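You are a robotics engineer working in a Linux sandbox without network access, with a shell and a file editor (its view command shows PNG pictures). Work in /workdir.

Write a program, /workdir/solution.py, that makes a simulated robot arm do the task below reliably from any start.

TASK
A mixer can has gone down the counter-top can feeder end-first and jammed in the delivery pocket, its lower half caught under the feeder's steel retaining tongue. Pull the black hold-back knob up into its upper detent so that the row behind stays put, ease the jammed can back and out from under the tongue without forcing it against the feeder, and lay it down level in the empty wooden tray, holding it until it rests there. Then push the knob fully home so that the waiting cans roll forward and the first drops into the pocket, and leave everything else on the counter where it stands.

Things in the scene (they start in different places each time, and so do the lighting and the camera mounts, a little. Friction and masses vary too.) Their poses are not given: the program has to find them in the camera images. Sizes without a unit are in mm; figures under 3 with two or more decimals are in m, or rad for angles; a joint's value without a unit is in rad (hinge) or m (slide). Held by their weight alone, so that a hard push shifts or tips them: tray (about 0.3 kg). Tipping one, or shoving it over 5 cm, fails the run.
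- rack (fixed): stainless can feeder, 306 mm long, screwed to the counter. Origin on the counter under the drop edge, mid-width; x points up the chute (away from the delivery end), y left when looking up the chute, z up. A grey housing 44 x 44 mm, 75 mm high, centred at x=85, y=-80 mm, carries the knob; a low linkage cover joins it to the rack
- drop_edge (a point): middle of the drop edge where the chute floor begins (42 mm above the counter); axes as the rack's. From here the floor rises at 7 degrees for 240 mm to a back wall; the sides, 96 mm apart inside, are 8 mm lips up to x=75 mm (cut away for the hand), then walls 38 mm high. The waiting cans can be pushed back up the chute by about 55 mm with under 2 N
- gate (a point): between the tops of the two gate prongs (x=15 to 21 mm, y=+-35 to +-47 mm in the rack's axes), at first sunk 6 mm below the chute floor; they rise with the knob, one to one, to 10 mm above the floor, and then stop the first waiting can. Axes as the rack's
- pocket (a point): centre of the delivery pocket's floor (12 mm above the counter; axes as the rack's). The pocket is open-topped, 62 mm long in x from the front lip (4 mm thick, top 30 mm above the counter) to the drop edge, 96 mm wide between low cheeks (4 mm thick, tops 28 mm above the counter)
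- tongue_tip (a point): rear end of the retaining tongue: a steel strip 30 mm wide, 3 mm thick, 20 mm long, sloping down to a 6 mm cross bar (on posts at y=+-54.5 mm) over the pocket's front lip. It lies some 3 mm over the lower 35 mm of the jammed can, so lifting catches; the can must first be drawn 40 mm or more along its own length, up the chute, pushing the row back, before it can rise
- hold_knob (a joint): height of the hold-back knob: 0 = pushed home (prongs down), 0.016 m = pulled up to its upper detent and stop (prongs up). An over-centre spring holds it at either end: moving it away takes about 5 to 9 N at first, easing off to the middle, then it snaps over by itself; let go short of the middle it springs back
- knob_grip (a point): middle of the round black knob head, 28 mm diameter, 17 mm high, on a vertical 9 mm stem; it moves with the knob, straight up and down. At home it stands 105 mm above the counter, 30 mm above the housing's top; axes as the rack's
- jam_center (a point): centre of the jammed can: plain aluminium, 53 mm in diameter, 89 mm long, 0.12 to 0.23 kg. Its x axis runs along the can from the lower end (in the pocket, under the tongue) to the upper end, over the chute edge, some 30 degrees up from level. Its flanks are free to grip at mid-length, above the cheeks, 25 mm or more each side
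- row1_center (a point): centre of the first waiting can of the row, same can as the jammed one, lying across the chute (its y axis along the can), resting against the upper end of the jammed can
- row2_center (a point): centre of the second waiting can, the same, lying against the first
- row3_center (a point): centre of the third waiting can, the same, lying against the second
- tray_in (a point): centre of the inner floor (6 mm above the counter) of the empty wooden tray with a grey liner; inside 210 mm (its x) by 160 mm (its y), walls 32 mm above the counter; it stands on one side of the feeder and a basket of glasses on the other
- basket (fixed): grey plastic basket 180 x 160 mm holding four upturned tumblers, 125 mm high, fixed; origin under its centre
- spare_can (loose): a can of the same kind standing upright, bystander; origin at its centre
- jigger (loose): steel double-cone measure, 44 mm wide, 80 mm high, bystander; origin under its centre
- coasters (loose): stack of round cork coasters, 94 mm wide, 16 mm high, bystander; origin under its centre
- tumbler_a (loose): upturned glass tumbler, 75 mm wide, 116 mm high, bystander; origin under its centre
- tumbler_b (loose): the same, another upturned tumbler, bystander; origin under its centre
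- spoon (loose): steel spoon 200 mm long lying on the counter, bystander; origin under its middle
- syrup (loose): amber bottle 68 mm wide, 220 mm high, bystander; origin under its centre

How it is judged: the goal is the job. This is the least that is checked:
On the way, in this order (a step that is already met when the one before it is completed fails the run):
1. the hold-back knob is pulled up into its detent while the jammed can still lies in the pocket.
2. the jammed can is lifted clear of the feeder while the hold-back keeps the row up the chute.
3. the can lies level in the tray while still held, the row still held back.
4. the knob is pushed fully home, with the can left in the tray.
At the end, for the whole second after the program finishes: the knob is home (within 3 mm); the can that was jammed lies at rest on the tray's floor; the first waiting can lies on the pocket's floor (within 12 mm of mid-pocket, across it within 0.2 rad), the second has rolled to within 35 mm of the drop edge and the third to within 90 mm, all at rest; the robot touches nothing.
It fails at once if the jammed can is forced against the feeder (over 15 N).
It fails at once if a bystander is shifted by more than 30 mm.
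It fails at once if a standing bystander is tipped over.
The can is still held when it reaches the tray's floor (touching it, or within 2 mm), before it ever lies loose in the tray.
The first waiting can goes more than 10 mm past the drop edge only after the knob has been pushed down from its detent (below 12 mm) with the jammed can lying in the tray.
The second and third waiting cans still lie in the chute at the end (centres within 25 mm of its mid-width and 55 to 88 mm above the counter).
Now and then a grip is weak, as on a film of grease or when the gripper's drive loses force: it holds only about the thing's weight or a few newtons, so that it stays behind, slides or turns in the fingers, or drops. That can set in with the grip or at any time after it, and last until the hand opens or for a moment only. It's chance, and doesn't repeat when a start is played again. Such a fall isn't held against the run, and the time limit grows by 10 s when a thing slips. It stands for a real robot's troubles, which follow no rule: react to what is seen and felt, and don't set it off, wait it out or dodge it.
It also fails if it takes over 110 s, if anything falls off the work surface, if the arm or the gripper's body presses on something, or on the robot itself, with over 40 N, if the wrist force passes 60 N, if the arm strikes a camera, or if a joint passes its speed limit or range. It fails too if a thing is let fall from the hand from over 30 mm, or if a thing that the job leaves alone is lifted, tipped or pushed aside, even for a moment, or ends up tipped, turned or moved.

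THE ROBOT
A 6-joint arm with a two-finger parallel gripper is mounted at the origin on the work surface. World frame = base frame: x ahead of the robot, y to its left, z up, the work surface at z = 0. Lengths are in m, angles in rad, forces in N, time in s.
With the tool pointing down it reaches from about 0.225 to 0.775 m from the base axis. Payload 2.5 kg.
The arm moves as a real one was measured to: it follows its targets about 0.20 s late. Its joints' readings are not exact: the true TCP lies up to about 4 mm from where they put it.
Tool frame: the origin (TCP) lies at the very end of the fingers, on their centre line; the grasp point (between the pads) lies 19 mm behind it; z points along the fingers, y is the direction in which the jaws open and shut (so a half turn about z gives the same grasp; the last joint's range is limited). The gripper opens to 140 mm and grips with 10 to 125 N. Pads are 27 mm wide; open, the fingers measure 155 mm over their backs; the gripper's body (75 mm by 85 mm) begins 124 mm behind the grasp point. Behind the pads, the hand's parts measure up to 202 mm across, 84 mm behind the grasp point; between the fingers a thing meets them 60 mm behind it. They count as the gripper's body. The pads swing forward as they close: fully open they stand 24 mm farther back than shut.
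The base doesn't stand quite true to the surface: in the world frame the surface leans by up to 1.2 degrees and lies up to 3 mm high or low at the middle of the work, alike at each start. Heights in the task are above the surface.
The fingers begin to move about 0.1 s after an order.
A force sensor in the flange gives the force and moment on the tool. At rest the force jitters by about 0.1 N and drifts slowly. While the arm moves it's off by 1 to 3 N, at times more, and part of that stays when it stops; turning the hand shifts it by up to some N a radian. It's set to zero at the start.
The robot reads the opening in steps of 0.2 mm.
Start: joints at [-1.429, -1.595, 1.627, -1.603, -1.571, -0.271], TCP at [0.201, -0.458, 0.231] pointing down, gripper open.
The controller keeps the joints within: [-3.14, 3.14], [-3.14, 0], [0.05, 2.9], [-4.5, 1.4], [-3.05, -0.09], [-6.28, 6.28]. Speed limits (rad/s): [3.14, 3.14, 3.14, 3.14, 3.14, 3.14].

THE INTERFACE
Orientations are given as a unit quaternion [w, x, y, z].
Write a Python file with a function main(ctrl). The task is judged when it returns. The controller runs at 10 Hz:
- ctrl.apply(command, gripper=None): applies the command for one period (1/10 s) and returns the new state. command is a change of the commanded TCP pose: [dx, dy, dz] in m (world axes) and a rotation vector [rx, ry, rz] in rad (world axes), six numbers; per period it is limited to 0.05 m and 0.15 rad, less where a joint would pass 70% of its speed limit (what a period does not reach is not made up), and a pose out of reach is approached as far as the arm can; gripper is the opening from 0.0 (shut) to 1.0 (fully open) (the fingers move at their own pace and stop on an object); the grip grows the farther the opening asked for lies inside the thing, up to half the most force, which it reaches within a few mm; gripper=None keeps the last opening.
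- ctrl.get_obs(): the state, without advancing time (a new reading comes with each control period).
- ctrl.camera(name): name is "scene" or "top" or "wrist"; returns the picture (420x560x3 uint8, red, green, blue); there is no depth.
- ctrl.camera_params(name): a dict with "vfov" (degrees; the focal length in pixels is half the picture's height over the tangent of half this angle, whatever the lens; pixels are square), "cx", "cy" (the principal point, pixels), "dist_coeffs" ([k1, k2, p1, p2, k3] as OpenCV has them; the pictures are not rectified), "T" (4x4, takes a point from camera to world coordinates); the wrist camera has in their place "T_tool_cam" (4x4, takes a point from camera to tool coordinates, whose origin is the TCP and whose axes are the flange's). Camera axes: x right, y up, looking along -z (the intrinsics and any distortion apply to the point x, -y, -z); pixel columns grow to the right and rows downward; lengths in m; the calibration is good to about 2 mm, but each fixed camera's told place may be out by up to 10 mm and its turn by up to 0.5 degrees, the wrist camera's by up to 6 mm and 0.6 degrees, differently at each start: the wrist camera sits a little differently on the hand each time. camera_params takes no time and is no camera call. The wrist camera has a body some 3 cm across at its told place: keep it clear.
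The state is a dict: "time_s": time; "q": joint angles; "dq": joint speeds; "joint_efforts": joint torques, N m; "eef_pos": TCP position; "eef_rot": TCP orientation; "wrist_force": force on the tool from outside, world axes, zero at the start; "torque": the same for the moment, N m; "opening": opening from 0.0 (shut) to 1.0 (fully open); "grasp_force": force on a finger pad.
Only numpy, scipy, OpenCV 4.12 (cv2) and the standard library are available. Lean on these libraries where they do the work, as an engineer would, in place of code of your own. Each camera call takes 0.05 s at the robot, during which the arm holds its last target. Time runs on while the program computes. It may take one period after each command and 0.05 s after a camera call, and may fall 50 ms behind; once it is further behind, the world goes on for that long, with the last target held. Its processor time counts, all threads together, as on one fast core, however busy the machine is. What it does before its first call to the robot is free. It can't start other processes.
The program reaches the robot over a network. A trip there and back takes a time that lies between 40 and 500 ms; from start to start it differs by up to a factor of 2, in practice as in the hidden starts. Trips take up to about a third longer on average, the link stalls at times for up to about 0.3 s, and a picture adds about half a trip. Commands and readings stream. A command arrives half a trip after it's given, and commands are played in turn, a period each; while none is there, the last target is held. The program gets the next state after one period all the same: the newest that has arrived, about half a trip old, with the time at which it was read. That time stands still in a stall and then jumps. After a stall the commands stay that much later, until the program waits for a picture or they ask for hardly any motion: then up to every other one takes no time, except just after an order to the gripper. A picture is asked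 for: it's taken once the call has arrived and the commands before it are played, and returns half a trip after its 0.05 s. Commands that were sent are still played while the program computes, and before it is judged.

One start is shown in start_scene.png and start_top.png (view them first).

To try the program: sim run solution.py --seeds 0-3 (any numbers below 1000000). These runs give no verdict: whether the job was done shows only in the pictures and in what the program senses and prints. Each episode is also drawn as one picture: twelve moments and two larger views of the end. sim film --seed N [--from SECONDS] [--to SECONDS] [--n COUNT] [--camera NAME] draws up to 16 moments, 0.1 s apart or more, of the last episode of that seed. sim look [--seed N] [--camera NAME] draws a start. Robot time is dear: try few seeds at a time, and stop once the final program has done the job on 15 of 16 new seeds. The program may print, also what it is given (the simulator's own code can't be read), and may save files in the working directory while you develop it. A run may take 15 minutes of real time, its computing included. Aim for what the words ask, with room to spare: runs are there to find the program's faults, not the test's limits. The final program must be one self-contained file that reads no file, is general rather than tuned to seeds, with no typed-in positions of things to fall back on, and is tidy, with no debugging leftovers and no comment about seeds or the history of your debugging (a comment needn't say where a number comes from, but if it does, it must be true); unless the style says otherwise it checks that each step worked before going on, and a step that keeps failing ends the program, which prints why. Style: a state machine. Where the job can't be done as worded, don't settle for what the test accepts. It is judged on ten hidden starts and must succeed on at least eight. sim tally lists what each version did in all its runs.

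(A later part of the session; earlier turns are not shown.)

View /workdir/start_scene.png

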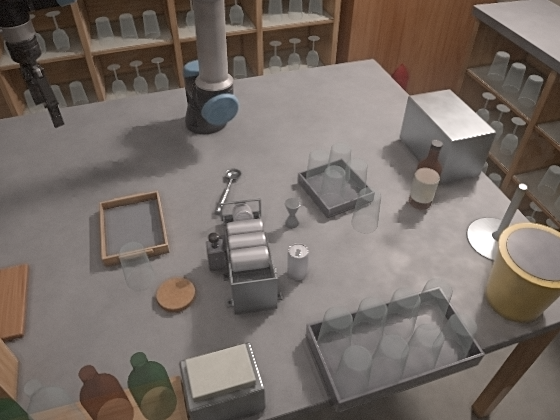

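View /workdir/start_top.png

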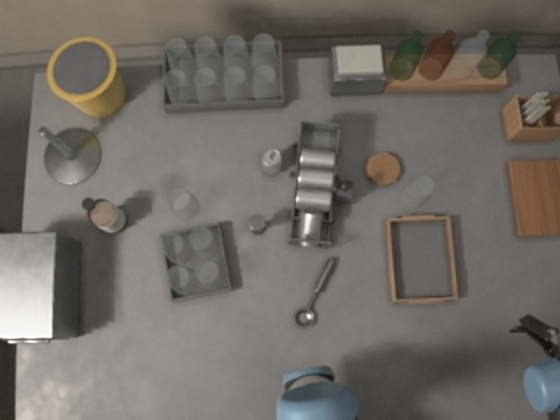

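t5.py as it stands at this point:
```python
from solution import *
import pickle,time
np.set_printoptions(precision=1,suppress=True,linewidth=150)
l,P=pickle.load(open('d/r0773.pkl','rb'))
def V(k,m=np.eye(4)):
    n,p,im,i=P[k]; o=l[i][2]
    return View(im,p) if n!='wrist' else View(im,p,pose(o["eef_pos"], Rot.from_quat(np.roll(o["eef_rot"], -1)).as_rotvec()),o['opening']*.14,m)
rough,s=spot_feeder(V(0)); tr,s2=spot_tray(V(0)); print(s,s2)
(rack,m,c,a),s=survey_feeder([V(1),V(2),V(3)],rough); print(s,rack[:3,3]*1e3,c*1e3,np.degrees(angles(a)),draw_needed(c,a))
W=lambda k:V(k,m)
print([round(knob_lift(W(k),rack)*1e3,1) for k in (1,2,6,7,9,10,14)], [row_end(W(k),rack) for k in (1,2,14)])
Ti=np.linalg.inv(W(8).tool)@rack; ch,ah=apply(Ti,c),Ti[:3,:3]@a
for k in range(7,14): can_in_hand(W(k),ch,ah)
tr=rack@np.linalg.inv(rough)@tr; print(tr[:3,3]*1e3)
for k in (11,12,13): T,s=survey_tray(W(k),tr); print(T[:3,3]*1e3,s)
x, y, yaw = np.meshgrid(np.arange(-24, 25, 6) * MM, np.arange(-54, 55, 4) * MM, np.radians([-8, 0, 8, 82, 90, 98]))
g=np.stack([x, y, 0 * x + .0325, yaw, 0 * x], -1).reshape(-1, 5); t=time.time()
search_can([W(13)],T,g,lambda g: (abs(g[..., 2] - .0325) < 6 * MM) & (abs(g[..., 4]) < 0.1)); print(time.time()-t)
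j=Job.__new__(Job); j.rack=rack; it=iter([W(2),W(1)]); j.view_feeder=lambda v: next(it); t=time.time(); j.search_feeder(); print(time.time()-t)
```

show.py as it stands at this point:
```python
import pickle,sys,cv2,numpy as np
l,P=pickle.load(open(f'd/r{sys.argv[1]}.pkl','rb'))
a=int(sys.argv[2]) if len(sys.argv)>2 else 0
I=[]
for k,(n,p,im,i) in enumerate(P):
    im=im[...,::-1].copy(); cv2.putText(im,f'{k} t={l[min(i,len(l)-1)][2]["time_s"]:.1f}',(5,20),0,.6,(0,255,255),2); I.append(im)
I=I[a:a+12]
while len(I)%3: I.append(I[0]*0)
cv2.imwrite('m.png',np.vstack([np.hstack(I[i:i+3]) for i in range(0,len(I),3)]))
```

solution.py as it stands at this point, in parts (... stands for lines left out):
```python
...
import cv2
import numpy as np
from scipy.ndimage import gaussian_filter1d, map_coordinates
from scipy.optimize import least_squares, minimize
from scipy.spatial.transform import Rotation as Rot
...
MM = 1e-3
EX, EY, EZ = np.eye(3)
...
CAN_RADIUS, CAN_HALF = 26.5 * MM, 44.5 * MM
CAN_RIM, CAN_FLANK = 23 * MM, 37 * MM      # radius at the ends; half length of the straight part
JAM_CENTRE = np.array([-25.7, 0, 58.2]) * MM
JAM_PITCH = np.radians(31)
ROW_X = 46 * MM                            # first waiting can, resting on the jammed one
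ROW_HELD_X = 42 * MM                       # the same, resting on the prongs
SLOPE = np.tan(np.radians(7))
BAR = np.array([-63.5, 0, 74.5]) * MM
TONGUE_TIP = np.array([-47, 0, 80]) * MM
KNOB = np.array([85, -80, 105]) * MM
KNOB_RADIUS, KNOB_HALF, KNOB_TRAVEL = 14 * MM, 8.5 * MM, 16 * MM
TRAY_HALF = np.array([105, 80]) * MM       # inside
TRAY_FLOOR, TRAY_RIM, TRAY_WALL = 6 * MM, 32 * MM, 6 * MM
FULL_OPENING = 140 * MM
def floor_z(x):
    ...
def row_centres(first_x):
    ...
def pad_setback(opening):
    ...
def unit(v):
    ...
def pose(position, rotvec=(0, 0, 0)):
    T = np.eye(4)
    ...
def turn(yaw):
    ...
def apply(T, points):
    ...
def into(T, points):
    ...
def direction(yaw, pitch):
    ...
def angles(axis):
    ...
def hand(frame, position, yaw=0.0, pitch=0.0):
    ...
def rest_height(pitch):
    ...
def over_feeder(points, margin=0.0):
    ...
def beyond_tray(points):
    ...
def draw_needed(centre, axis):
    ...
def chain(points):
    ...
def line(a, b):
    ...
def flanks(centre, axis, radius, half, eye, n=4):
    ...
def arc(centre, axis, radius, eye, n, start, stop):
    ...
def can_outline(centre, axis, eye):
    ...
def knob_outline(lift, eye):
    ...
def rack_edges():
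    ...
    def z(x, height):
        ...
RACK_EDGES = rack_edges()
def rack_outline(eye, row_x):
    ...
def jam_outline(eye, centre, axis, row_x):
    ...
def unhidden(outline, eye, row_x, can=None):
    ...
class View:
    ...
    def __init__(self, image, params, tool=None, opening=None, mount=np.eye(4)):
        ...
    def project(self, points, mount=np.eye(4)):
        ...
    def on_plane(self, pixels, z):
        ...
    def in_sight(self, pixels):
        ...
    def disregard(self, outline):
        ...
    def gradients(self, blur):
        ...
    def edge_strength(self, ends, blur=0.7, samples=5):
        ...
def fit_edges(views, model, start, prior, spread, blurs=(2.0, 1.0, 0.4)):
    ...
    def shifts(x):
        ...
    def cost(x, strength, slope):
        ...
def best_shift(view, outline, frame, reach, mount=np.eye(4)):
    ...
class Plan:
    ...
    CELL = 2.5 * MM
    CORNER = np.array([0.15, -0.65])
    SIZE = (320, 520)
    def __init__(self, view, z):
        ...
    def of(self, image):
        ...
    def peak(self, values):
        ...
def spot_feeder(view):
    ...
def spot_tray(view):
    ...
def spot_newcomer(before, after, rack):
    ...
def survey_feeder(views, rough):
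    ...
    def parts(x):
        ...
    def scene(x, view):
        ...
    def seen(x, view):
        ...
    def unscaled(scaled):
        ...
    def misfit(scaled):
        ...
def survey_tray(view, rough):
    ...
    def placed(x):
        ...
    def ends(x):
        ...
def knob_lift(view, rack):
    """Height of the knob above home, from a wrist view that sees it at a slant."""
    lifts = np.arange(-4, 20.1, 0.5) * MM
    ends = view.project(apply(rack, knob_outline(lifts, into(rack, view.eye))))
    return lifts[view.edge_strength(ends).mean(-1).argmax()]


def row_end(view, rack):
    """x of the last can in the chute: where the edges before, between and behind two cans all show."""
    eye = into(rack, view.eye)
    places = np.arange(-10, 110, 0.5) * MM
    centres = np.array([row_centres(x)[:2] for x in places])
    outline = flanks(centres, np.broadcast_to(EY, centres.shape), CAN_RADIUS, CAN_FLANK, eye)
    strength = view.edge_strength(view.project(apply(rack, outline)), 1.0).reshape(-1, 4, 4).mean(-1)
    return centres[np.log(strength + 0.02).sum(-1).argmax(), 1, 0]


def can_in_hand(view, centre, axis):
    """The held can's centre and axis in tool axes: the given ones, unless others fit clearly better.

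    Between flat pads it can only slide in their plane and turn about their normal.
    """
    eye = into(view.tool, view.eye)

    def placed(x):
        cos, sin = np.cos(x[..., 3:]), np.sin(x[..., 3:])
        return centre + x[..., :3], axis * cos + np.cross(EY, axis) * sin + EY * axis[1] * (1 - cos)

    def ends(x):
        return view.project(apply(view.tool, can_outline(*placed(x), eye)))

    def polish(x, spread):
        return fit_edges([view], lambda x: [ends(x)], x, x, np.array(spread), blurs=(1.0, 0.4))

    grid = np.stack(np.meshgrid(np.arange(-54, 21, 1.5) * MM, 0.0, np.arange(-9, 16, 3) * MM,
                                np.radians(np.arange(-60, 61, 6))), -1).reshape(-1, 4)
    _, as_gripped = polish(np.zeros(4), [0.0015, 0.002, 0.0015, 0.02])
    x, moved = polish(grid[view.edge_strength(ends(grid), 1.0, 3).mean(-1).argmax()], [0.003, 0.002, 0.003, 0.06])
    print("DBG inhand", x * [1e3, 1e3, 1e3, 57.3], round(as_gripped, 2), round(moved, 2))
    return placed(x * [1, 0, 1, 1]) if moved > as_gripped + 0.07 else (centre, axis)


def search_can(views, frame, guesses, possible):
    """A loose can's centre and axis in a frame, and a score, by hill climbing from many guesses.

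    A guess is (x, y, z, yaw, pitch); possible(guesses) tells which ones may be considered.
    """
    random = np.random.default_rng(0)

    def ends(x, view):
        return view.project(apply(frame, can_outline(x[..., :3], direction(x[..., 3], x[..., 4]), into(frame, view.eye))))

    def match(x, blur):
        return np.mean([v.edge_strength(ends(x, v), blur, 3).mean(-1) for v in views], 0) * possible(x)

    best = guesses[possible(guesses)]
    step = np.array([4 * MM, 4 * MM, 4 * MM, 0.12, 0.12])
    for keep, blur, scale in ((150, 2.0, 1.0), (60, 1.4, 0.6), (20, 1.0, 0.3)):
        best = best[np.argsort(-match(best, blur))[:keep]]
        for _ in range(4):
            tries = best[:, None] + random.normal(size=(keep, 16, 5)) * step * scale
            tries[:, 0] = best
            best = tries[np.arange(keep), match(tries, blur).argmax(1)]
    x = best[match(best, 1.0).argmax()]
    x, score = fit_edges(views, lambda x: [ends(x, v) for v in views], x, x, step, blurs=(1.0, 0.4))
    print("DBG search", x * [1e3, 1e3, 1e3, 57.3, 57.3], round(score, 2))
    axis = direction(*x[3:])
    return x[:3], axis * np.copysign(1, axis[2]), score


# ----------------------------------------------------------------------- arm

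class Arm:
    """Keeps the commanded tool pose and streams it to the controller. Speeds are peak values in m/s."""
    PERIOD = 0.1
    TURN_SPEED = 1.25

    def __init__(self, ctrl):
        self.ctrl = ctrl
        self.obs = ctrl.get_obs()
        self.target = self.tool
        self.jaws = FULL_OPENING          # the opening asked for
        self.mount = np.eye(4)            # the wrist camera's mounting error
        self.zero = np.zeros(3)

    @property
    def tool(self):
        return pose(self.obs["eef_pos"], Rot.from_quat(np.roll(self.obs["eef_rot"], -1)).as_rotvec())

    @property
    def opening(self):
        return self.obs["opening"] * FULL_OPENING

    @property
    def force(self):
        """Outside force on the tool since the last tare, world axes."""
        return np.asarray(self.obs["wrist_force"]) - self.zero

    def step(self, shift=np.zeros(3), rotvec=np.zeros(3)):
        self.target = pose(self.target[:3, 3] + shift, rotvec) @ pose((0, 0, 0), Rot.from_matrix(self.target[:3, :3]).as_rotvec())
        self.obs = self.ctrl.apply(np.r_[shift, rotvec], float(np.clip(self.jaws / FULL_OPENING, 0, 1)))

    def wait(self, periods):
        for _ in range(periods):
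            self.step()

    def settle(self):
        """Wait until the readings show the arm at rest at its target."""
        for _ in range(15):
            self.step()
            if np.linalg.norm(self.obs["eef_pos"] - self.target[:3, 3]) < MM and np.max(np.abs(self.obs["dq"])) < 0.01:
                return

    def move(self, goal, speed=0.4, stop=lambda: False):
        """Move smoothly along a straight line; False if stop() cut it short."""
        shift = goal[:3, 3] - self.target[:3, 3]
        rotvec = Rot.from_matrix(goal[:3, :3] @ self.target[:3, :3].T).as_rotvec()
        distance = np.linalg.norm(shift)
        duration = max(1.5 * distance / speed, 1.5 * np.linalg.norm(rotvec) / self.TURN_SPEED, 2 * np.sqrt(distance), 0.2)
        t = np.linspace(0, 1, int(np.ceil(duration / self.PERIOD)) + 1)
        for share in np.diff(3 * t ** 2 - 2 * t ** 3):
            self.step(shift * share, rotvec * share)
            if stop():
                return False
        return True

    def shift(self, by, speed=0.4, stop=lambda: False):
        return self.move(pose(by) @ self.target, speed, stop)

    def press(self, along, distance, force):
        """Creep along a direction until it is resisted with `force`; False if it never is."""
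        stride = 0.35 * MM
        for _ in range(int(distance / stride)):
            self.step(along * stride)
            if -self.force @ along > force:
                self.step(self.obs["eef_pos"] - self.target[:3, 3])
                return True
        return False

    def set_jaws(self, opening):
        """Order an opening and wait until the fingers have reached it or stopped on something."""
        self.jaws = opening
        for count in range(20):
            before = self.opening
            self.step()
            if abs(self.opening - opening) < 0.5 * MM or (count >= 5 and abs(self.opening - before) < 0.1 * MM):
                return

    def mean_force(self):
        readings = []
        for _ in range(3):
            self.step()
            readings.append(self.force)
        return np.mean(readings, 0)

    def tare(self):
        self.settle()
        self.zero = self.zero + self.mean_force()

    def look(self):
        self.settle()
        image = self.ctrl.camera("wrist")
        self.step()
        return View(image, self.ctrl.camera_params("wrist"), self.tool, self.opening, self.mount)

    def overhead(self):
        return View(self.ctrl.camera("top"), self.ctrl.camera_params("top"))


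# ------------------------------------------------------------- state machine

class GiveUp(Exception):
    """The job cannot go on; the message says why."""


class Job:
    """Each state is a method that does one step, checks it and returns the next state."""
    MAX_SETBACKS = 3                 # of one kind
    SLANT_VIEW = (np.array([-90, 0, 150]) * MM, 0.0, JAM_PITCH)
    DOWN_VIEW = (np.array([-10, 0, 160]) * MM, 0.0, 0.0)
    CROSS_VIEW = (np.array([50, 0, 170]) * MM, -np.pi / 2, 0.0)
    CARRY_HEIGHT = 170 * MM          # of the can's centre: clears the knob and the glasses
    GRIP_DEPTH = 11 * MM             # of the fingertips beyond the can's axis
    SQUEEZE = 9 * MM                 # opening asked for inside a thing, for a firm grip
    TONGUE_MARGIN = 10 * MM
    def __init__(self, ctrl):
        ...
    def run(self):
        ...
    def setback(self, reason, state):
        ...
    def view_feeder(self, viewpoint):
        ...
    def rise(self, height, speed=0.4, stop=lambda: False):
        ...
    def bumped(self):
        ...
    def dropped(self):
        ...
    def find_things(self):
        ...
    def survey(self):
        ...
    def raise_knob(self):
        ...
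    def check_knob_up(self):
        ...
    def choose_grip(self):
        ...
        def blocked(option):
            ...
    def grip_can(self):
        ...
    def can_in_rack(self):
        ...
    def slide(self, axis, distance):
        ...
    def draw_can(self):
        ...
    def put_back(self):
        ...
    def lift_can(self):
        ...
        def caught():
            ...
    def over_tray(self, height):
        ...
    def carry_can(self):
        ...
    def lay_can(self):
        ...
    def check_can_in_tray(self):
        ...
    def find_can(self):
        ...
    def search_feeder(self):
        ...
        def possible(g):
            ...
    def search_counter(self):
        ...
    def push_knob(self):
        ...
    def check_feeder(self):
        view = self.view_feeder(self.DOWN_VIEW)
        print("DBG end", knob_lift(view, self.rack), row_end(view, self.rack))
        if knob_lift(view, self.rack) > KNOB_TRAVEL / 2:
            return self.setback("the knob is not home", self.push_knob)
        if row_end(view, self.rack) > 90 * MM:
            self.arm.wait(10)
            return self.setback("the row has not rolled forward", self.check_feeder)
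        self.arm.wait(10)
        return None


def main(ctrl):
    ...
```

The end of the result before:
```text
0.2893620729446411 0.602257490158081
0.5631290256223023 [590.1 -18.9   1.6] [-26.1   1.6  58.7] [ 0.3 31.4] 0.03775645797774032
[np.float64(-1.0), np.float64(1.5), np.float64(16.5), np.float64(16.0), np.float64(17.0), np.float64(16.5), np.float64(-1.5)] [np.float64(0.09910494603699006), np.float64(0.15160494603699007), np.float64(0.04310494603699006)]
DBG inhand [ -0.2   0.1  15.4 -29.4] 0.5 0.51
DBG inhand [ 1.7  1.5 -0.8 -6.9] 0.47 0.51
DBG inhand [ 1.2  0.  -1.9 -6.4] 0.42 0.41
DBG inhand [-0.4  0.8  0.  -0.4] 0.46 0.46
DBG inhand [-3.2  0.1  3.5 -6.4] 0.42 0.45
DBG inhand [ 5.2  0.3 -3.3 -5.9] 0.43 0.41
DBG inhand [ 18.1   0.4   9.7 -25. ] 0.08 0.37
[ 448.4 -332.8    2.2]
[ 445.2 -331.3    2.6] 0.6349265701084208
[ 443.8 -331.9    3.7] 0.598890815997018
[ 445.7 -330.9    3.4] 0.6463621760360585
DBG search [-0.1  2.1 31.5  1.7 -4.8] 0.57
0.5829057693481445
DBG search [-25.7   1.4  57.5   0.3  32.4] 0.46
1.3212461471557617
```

```bash
cd /workdir; python3 - <<'E'
s=open('solution.py').read()
a=s.index('def row_end'); b=s.index('def can_in_hand')
s=s[:a]+'''def row_end(view, rack):
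    """x at which the row ends: the last straight edge across the chute, whose bare floor has none."""
    places = np.arange(0, 170, 0.5) * MM
    outline = line(-CAN_FLANK * EY, CAN_FLANK * EY) + np.array([row_centres(x)[0] for x in places])[:, None, None]
    across = view.edge_strength(view.project(apply(rack, outline))).mean(-1)
    print("DBG row", across.reshape(-1, 20).max(1))
    return places[across > 0.4].max(initial=0.0)


'''+s[b:]
s=s.replace("row_end(view, self.rack) > 90 * MM","row_end(view, self.rack) > 125 * MM").replace("DOWN_VIEW = (np.array([-10, 0, 160])","DOWN_VIEW = (np.array([0, 0, 160])")
open('solution.py','w').write(s)
E
OMP_NUM_THREADS=1 python3 t5.py | head -7; cat solution.py rec.py > run.py; sim run run.py --seeds 1-4
```

```text
0.2893620729446411 0.602257490158081
0.5631290256223023 [590.1 -18.9   1.6] [-26.1   1.6  58.7] [ 0.3 31.4] 0.03775645797774032
DBG row [0.1 0.7 0.5 0.4 0.4 0.4 0.3 0.8 0.6 0.5 0.4 0.4 0.7 0.8 0.5 0.4 0.3]
DBG row [0.4 0.6 0.5 0.5 0.3 0.3 0.5 0.6 0.4 0.4 0.4 0.4 0.6 0.5 0.4 0.3 0.6]
DBG row [0.4 0.4 0.5 0.5 0.4 0.5 0.5 0.6 0.7 0.5 0.3 0.  0.  0.  0.  0.  0. ]
[np.float64(-1.0), np.float64(1.5), np.float64(16.5), np.float64(16.0), np.float64(17.0), np.float64(16.5), np.float64(-1.5)] [np.float64(0.153), np.float64(0.1695), np.float64(0.0975)]
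DBG inhand [ -0.2   0.1  15.4 -29.4] 0.5 0.51
seed 1: ran (59.96 s, 1.61 s of it while the program computed)
  peaks (forces smoothed over 0.04 s; joint_speed as a share of its limit): {'wrist_N': 13.37, 'joint_speed': 0.49}
  printed:
      0.0 s  find_things
    DBG find 0.3255855441093445 0.5603615045547485
      0.1 s  survey
    DBG survey 0.557 [582.91  55.85   2.05] [ 10.41 -16.65   2.05] [-0.52 -0.51 13.35] [ 2.88  2.21 -0.97] [-26.75  -0.46  59.31] [-0.15 31.35]
      9.7 s  raise_knob
    DBG knob grip [-0.26 -2.39 -2.66] 24.477000000000004 61.07078455388546
    DBG knob pulled [-1.71 -1.75 -3.62] 24.477000000000004 62.21015475690365
     18.3 s  check_knob_up
    DBG lift 0.0155
     21.7 s  grip_can
    DBG can grip [0.61 0.69 3.19] 49.352 63.43548774719238
     26.8 s  draw_can
    DBG slide 47.968828783404156 [3.53 0.69 3.87] 63.65060091018677
    DBG inhand [-3.31  0.29  3.76 -7.28] 0.42 0.45
     31.8 s  lift_can
     34.0 s  carry_can
    DBG tray 0.64 [-1.79 -4.56  1.84] [ 501.68 -324.92    6.13]
    DBG inhand [ -1.5   -0.19   2.65 -12.82] 0.39 0.41
     37.9 s  lay_can
    DBG touch True 2.279449597969446 [-2.22  0.86  7.07]
    DBG flat True 1.2202273172805675 [-3.77  1.98 11.73] 10.188336074352264
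     45.3 s  check_can_in_tray
    DBG search [-0.12 -0.07 35.15  0.65  2.91] 0.46
     47.5 s  push_knob
    DBG push True 0.04959541033004722 [-2.79  0.03  6.71]
     55.4 s  check_feeder
    DBG row [0.58 0.6  0.73 0.62 0.42 0.44 0.56 0.51 0.42 0.21 0.11 0.04 0.02 0.02 0.04 0.08 0.15]
    DBG end 0.0005 0.08
    DBG row [0.58 0.6  0.73 0.62 0.42 0.44 0.56 0.51 0.42 0.21 0.11 0.04 0.02 0.02 0.04 0.08 0.15]
    done: the can lies in the tray, the knob is home and the row has moved up
    REC 4621
seed 2: ran (61.87 s, 1.48 s of it while the program computed)
  peaks (forces smoothed over 0.04 s; joint_speed as a share of its limit): {'wrist_N': 19.47, 'joint_speed': 0.48}
  printed:
      0.0 s  find_things
    DBG find 0.283360093832016 0.6017802953720093
      0.0 s  survey
    DBG survey 0.544 [563.93 -29.7    2.31] [-6.07  0.3   2.31] [-0.26 -0.78  3.35] [-0.3   3.59  0.41] [-25.55  -1.89  58.41] [-0.49 30.64]
     10.1 s  raise_knob
    DBG knob grip [-0.78  3.63 -5.11] 24.477000000000004 61.11404366791248
    DBG knob pulled [-0.8   3.53 -3.67] 24.477000000000004 62.22214624285698
     18.1 s  check_knob_up
    DBG lift 0.0165
     21.6 s  grip_can
    DBG can grip [0.07 0.08 2.78] 49.551 63.71295536868274
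     27.3 s  draw_can
    DBG slide 47.038484125534005 [3.59 0.52 3.16] 63.87170381611213
    DBG inhand [-0.87  0.71 -1.98  0.03] 0.44 0.47
     32.5 s  lift_can
     34.7 s  carry_can
    DBG tray 0.65 [-4.85 -3.67  2.47] [ 486.06 -334.49    5.01]
    DBG inhand [-1.75  0.58  0.92 -0.65] 0.43 0.45
     38.6 s  lay_can
    DBG touch True 1.0692897605705411 [-1.91  1.87  8.49]
    DBG flat True 0.5045789260391729 [-2.1   1.85  8.21] 10.394327044487
     46.9 s  check_can_in_tray
    DBG search [-0.21 -3.93 27.2  -4.42  3.06] 0.46
     49.4 s  push_knob
    DBG push True 0.9144214314800031 [-4.03  0.87  9.29]
     57.1 s  check_feeder
    DBG row [0.36 0.52 0.55 0.72 0.5  0.52 0.43 0.47 0.5  0.31 0.18 0.05 0.05 0.05 0.07 0.05 0.04]
    DBG end -0.0015 0.08650000000000001
    DBG row [0.36 0.52 0.55 0.72 0.5  0.52 0.43 0.47 0.5  0.31 0.18 0.05 0.05 0.05 0.07 0.05 0.04]
    done: the can lies in the tray, the knob is home and the row has moved up
    REC 1646
seed 3: ran (79.84 s, 1.77 s of it while the program computed)
  peaks (forces smoothed over 0.04 s; joint_speed as a share of its limit): {'wrist_N': 55.36, 'joint_speed': 0.47}
  printed:
      0.0 s  find_things
    DBG find 0.3112730383872986 0.6050344705581665
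      0.1 s  survey
    DBG survey 0.569 [606.76  13.73   2.91] [-0.74  8.73  2.91] [ 0.16 -0.48 13.54] [ 0.38  0.13 -3.06] [-25.78   0.9   57.37] [ 0.35 30.58]
      9.9 s  raise_knob
    DBG knob grip [ 0.26 -0.63 -3.32] 24.477000000000004 61.159580647945404
    DBG knob pulled [-1.18  0.23 -4.06] 24.477000000000004 62.21054345369339
     18.2 s  check_knob_up
    DBG lift 0.016
     21.6 s  grip_can
    DBG can grip [0.55 0.37 2.73] 49.551 63.711440563201904
     27.0 s  draw_can
    DBG slide 47.74354535864987 [4.23 0.54 4.55] 64.29670572280884
    DBG inhand [-5.39  0.94  0.59 -4.33] 0.34 0.49
             the can did not come out from under the tongue
     32.1 s  put_back
    DBG slide 30.348901239084164 [2.87 0.37 7.69] 64.8130452632904
     36.0 s  find_can
    DBG search [-26.38   1.54  60.43   0.    28.49] 0.51
     42.1 s  grip_can
    DBG can grip [0.68 0.55 2.91] 49.352 63.33118428141461
     47.8 s  draw_can
    DBG slide 45.71140966811966 [3.02 0.58 2.91] 63.61133041275025
    DBG inhand [-1.68  1.62  1.1   1.11] 0.45 0.48
     52.7 s  lift_can
     54.8 s  carry_can
    DBG tray 0.6 [-3.3  -3.46 -2.91] [ 449.65 -332.57   -2.55]
    DBG inhand [-0.97 -0.15  0.31  2.69] 0.42 0.45
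     58.9 s  lay_can
    DBG touch True 11.071979736781756 [-4.61  6.73 37.52]
    DBG flat True 10.505165175593085 [-2.39  2.48 10.5 ] 9.95018720626831
     65.0 s  check_can_in_tray
    DBG search [ 17.41 -24.89  37.37  87.6    0.43] 0.53
     67.4 s  push_knob
    DBG push True 1.0323665755574836 [-3.09  0.27  7.3 ]
     75.2 s  check_feeder
    DBG row [0.4  0.48 0.53 0.78 0.55 0.56 0.41 0.4  0.38 0.3  0.17 0.04 0.04 0.04 0.07 0.06 0.04]
    DBG end -0.001 0.0695
    DBG row [0.4  0.48 0.53 0.78 0.55 0.56 0.41 0.4  0.38 0.3  0.17 0.04 0.04 0.04 0.07 0.06 0.04]
    done: the can lies in the tray, the knob is home and the row has moved up
    REC 5639
seed 4: ran (61.09 s, 1.57 s of it while the program computed)
  peaks (forces smoothed over 0.04 s; joint_speed as a share of its limit): {'wrist_N': 19.93, 'joint_speed': 0.5}
  printed:
      0.0 s  find_things
    DBG find 0.2771606743335724 0.5587395429611206
      0.1 s  survey
    DBG survey 0.529 [607.89   8.13   1.58] [ 7.89 -1.87  1.58] [ -0.23  -0.31 -11.46] [-0.3  -1.85  1.34] [-26.11  -0.36  57.59] [-0.42 30.67]
     10.2 s  raise_knob
    DBG knob grip [ 0.22 -0.87 -3.3 ] 24.676 61.20738074183464
    DBG knob pulled [-0.95  1.03 -3.85] 24.676 62.214162200689316
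     18.5 s  check_knob_up
    DBG lift 0.0165
     21.9 s  grip_can
    DBG can grip [ 0.72 -0.26  2.1 ] 49.551 63.71910095214844
     27.4 s  draw_can
    DBG slide 47.954673140018464 [3.08 0.52 2.5 ] 63.888269662857056
    DBG inhand [ 1.76  0.92 -0.25 -5.88] 0.39 0.45
     32.4 s  lift_can
     34.5 s  carry_can
    DBG tray 0.55 [21.17 16.77 -5.26] [480.78 316.29  -5.75]
    DBG inhand [ -0.77   1.    -7.51 -30.2 ] 0.35 0.37
     38.5 s  lay_can
    DBG touch True 1.4446978853401973 [-3.48 -1.6  11.47]
    DBG flat True 0.915270459547969 [-4.04 -1.18 13.12] 10.709182173013687
     46.5 s  check_can_in_tray
    DBG search [-14.49 -23.83  30.16  90.    -0.29] 0.46
     48.7 s  push_knob
    DBG push True 2.440286029691971 [-4.16  0.87  8.43]
     56.3 s  check_feeder
    DBG row [0.42 0.46 0.48 0.39 0.47 0.47 0.54 0.47 0.69 0.52 0.18 0.03 0.04 0.04 0.03 0.04 0.03]
    DBG end -0.0015 0.091
    DBG row [0.42 0.46 0.48 0.39 0.47 0.47 0.54 0.47 0.69 0.52 0.18 0.03 0.04 0.04 0.03 0.04 0.03]
    done: the can lies in the tray, the knob is home and the row has moved up
    REC 5287
seed 1 drawn, picture: /workdir/pics/film_7_1.png
seed 2 drawn, picture: /workdir/pics/film_7_2.png
seed 3 drawn, picture: /workdir/pics/film_7_3.png
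seed 4 drawn, picture: /workdir/pics/film_7_4.png
4 run
```

```bash
cd /workdir; python3 show.py 5639 4; cp m.png m2.png; python3 show.py 5287 0
```

View /workdir/m2.png

View /workdir/m.png

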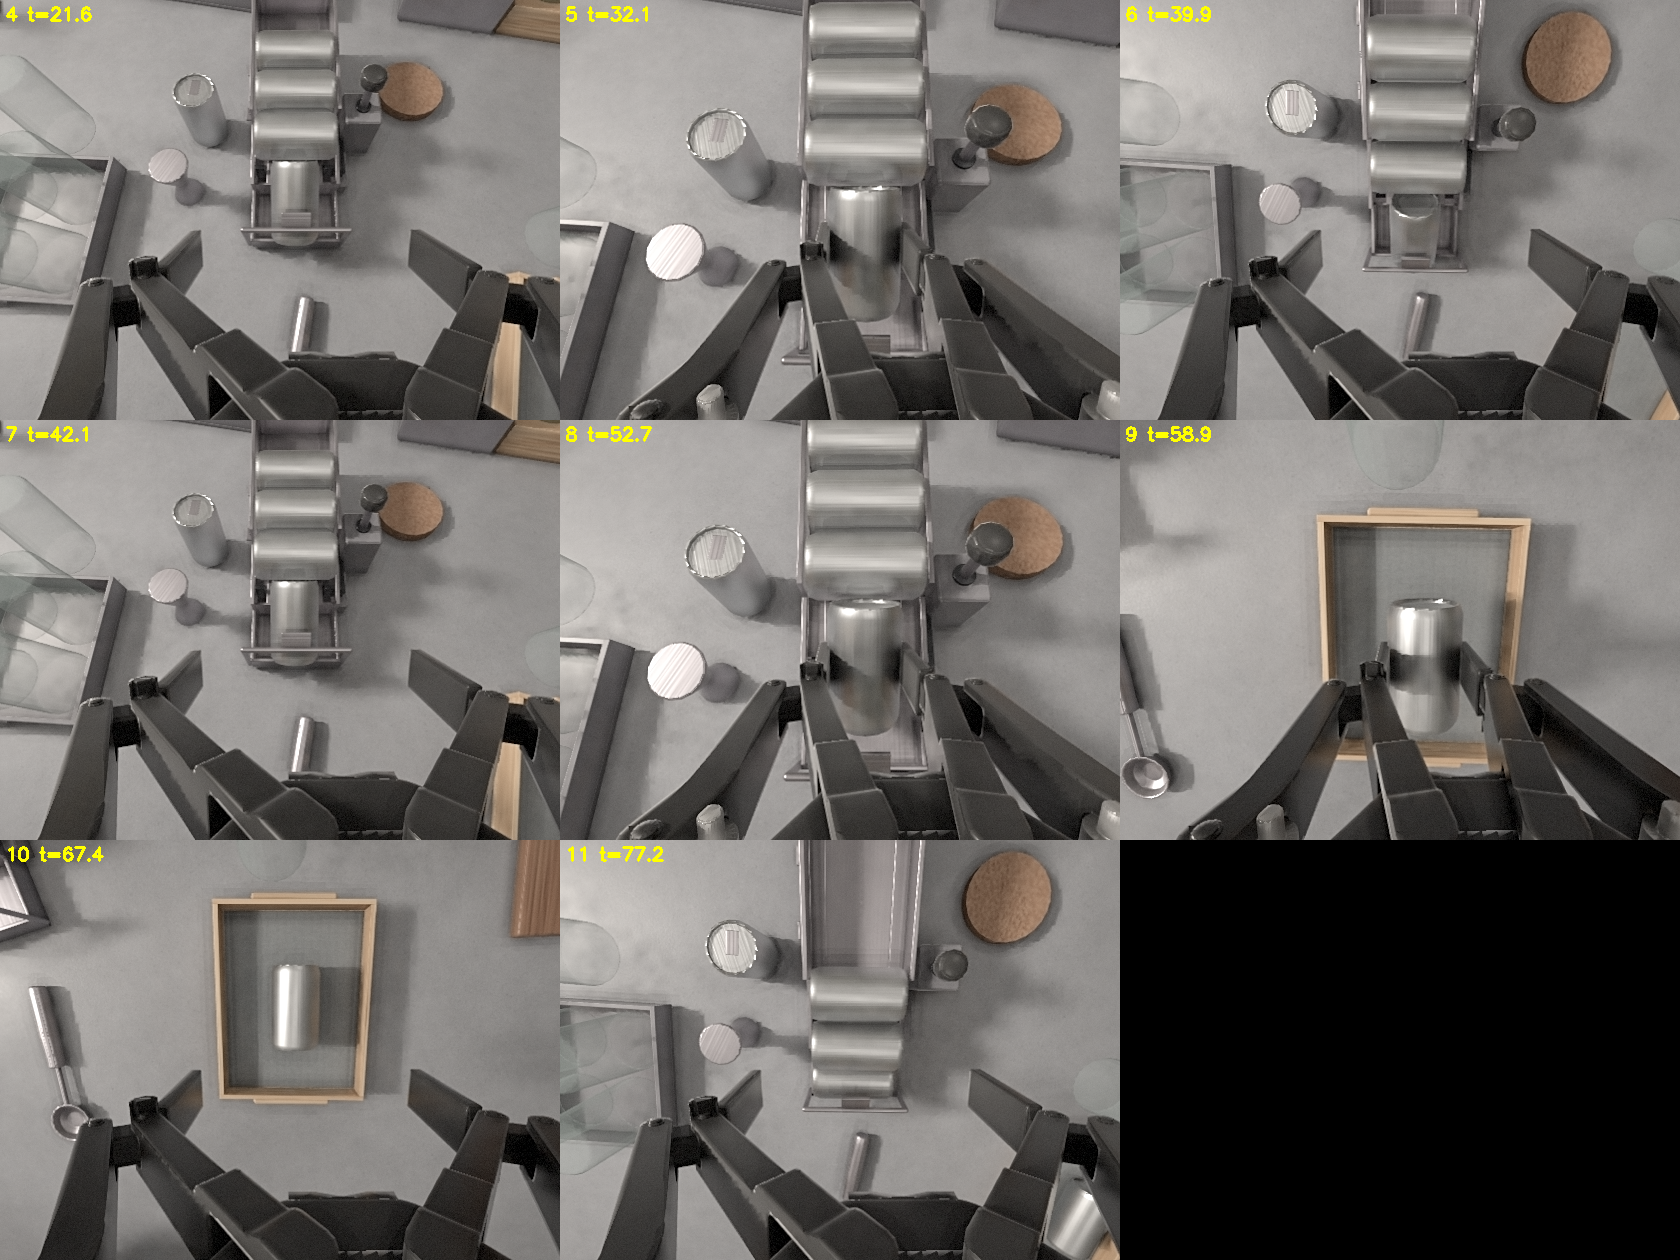

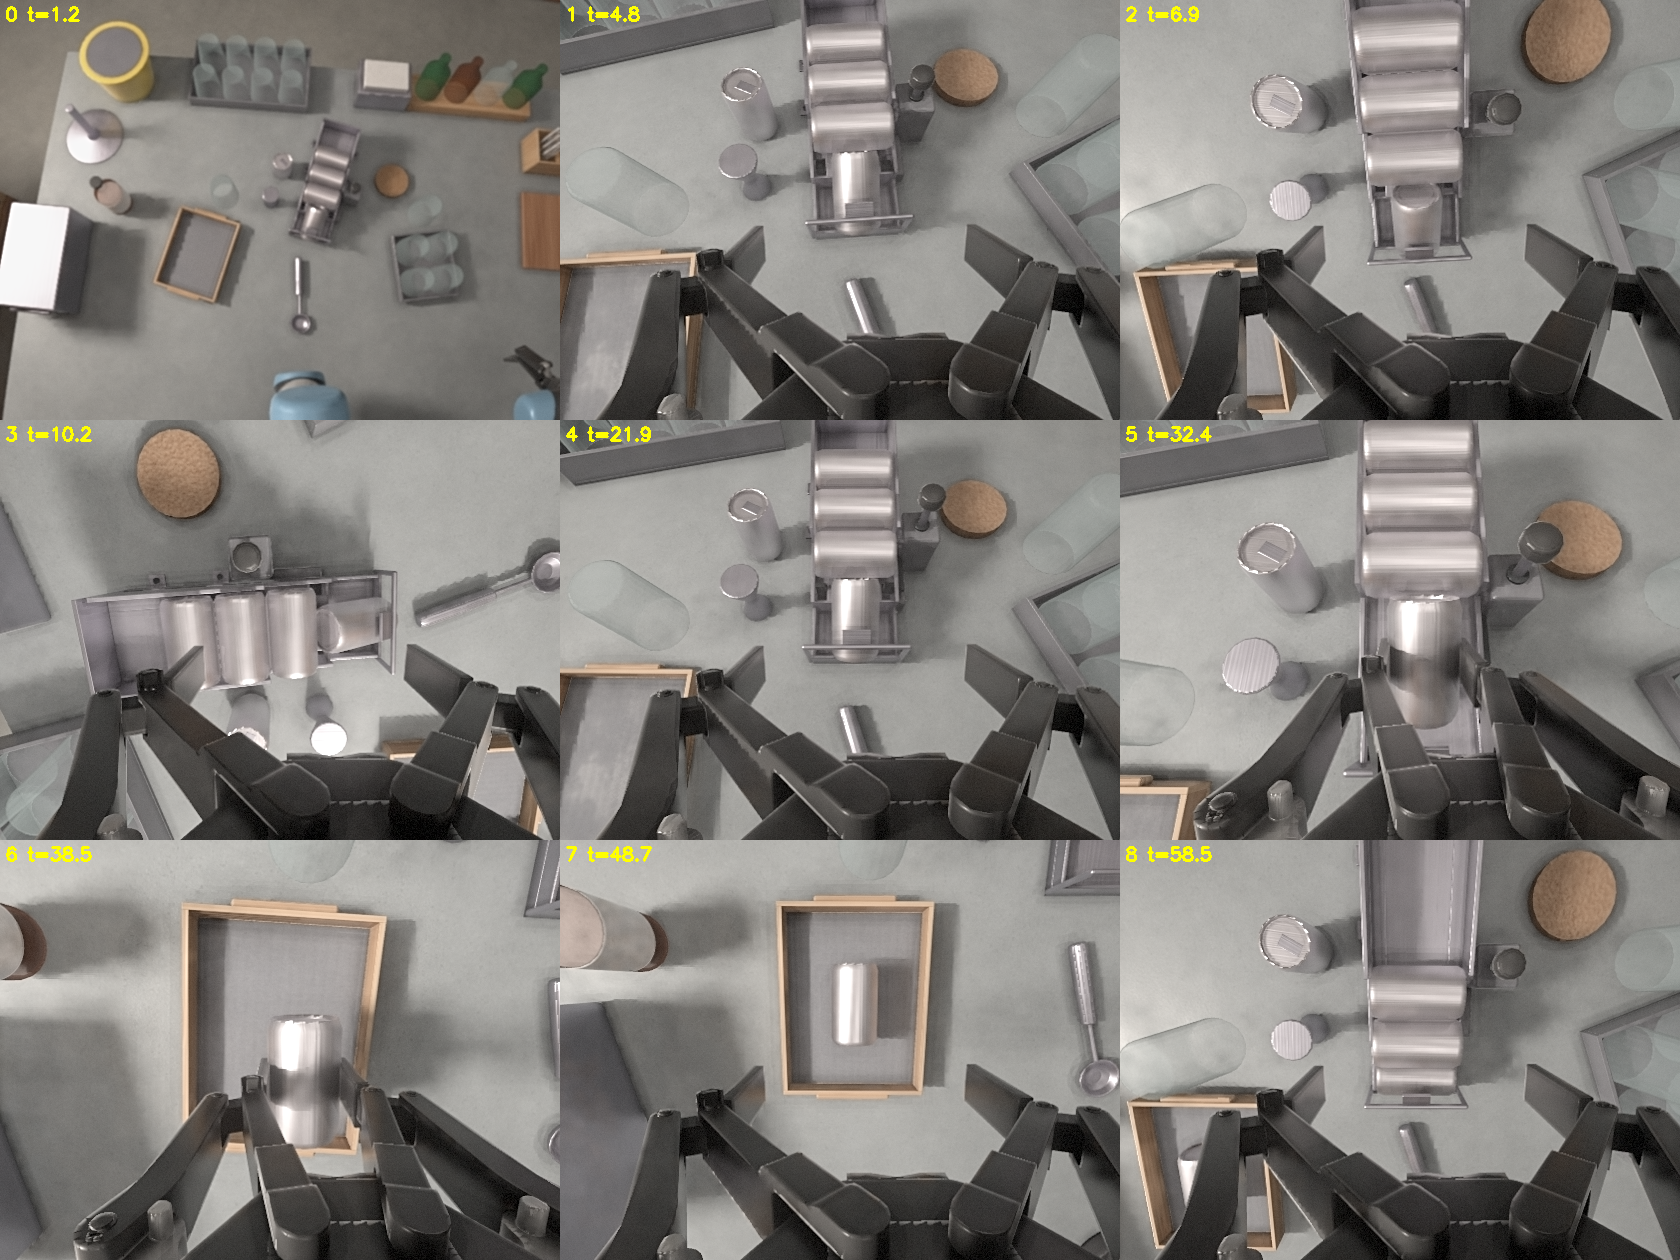

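```bash
cd /workdir; cat > lib.py <<'E'
from solution import *
import solution,pickle,time,os
np.set_printoptions(precision=1,suppress=True,linewidth=170)
class Run:
    def __init__(s,key):
        s.key=key; s.l,s.P=pickle.load(open(f'd/r{key}.pkl','rb')); s.m=np.eye(4)
        s.rough,_=spot_feeder(s.V(0)); s.tray,_=spot_tray(s.V(0))
        (s.rack,s.m,s.c,s.a),s.score=survey_feeder([s.V(1),s.V(2),s.V(3)],s.rough)
    def V(s,k):
        n,p,im,i=s.P[k]; o=s.l[min(i,len(s.l)-1)][2]
        return View(im,p) if n!='wrist' else View(im,p,pose(o["eef_pos"], Rot.from_quat(np.roll(o["eef_rot"], -1)).as_rotvec()),o['opening']*.14,s.m)
def draw(v,px,x0,y0,w,h,s=4):
    im=cv2.resize(v.image[y0:y0+h,x0:x0+w,::-1],None,fx=s,fy=s,interpolation=cv2.INTER_CUBIC)
    for e in px:
        e=((e-[x0,y0]+.5)*s-.5)*16; e=e*.8+e[::-1]*.2; cv2.line(im,tuple(e[0].astype(int)),tuple(e[1].astype(int)),(0,0,255),1,cv2.LINE_AA,4)
    return im
E
cat > t6.py <<'E'
from lib import *
I=[]
for key,ks in (('4621',(5,6)),('1646',(5,6)),('5639',(8,9)),('5287',(5,6))):
    r=Run(key)
    for k in ks:
        v=r.V(k); c=np.array([0,0,-.0125]); I.append(draw(v,v.project(can_outline(apply(v.tool,c),v.tool[:3,0],v.eye)),252,165,105,165,4))
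cv2.imwrite('m.png',np.vstack([np.hstack(I[::2]),np.hstack(I[1::2])]))
E
python3 t6.py
```

View /workdir/m.png

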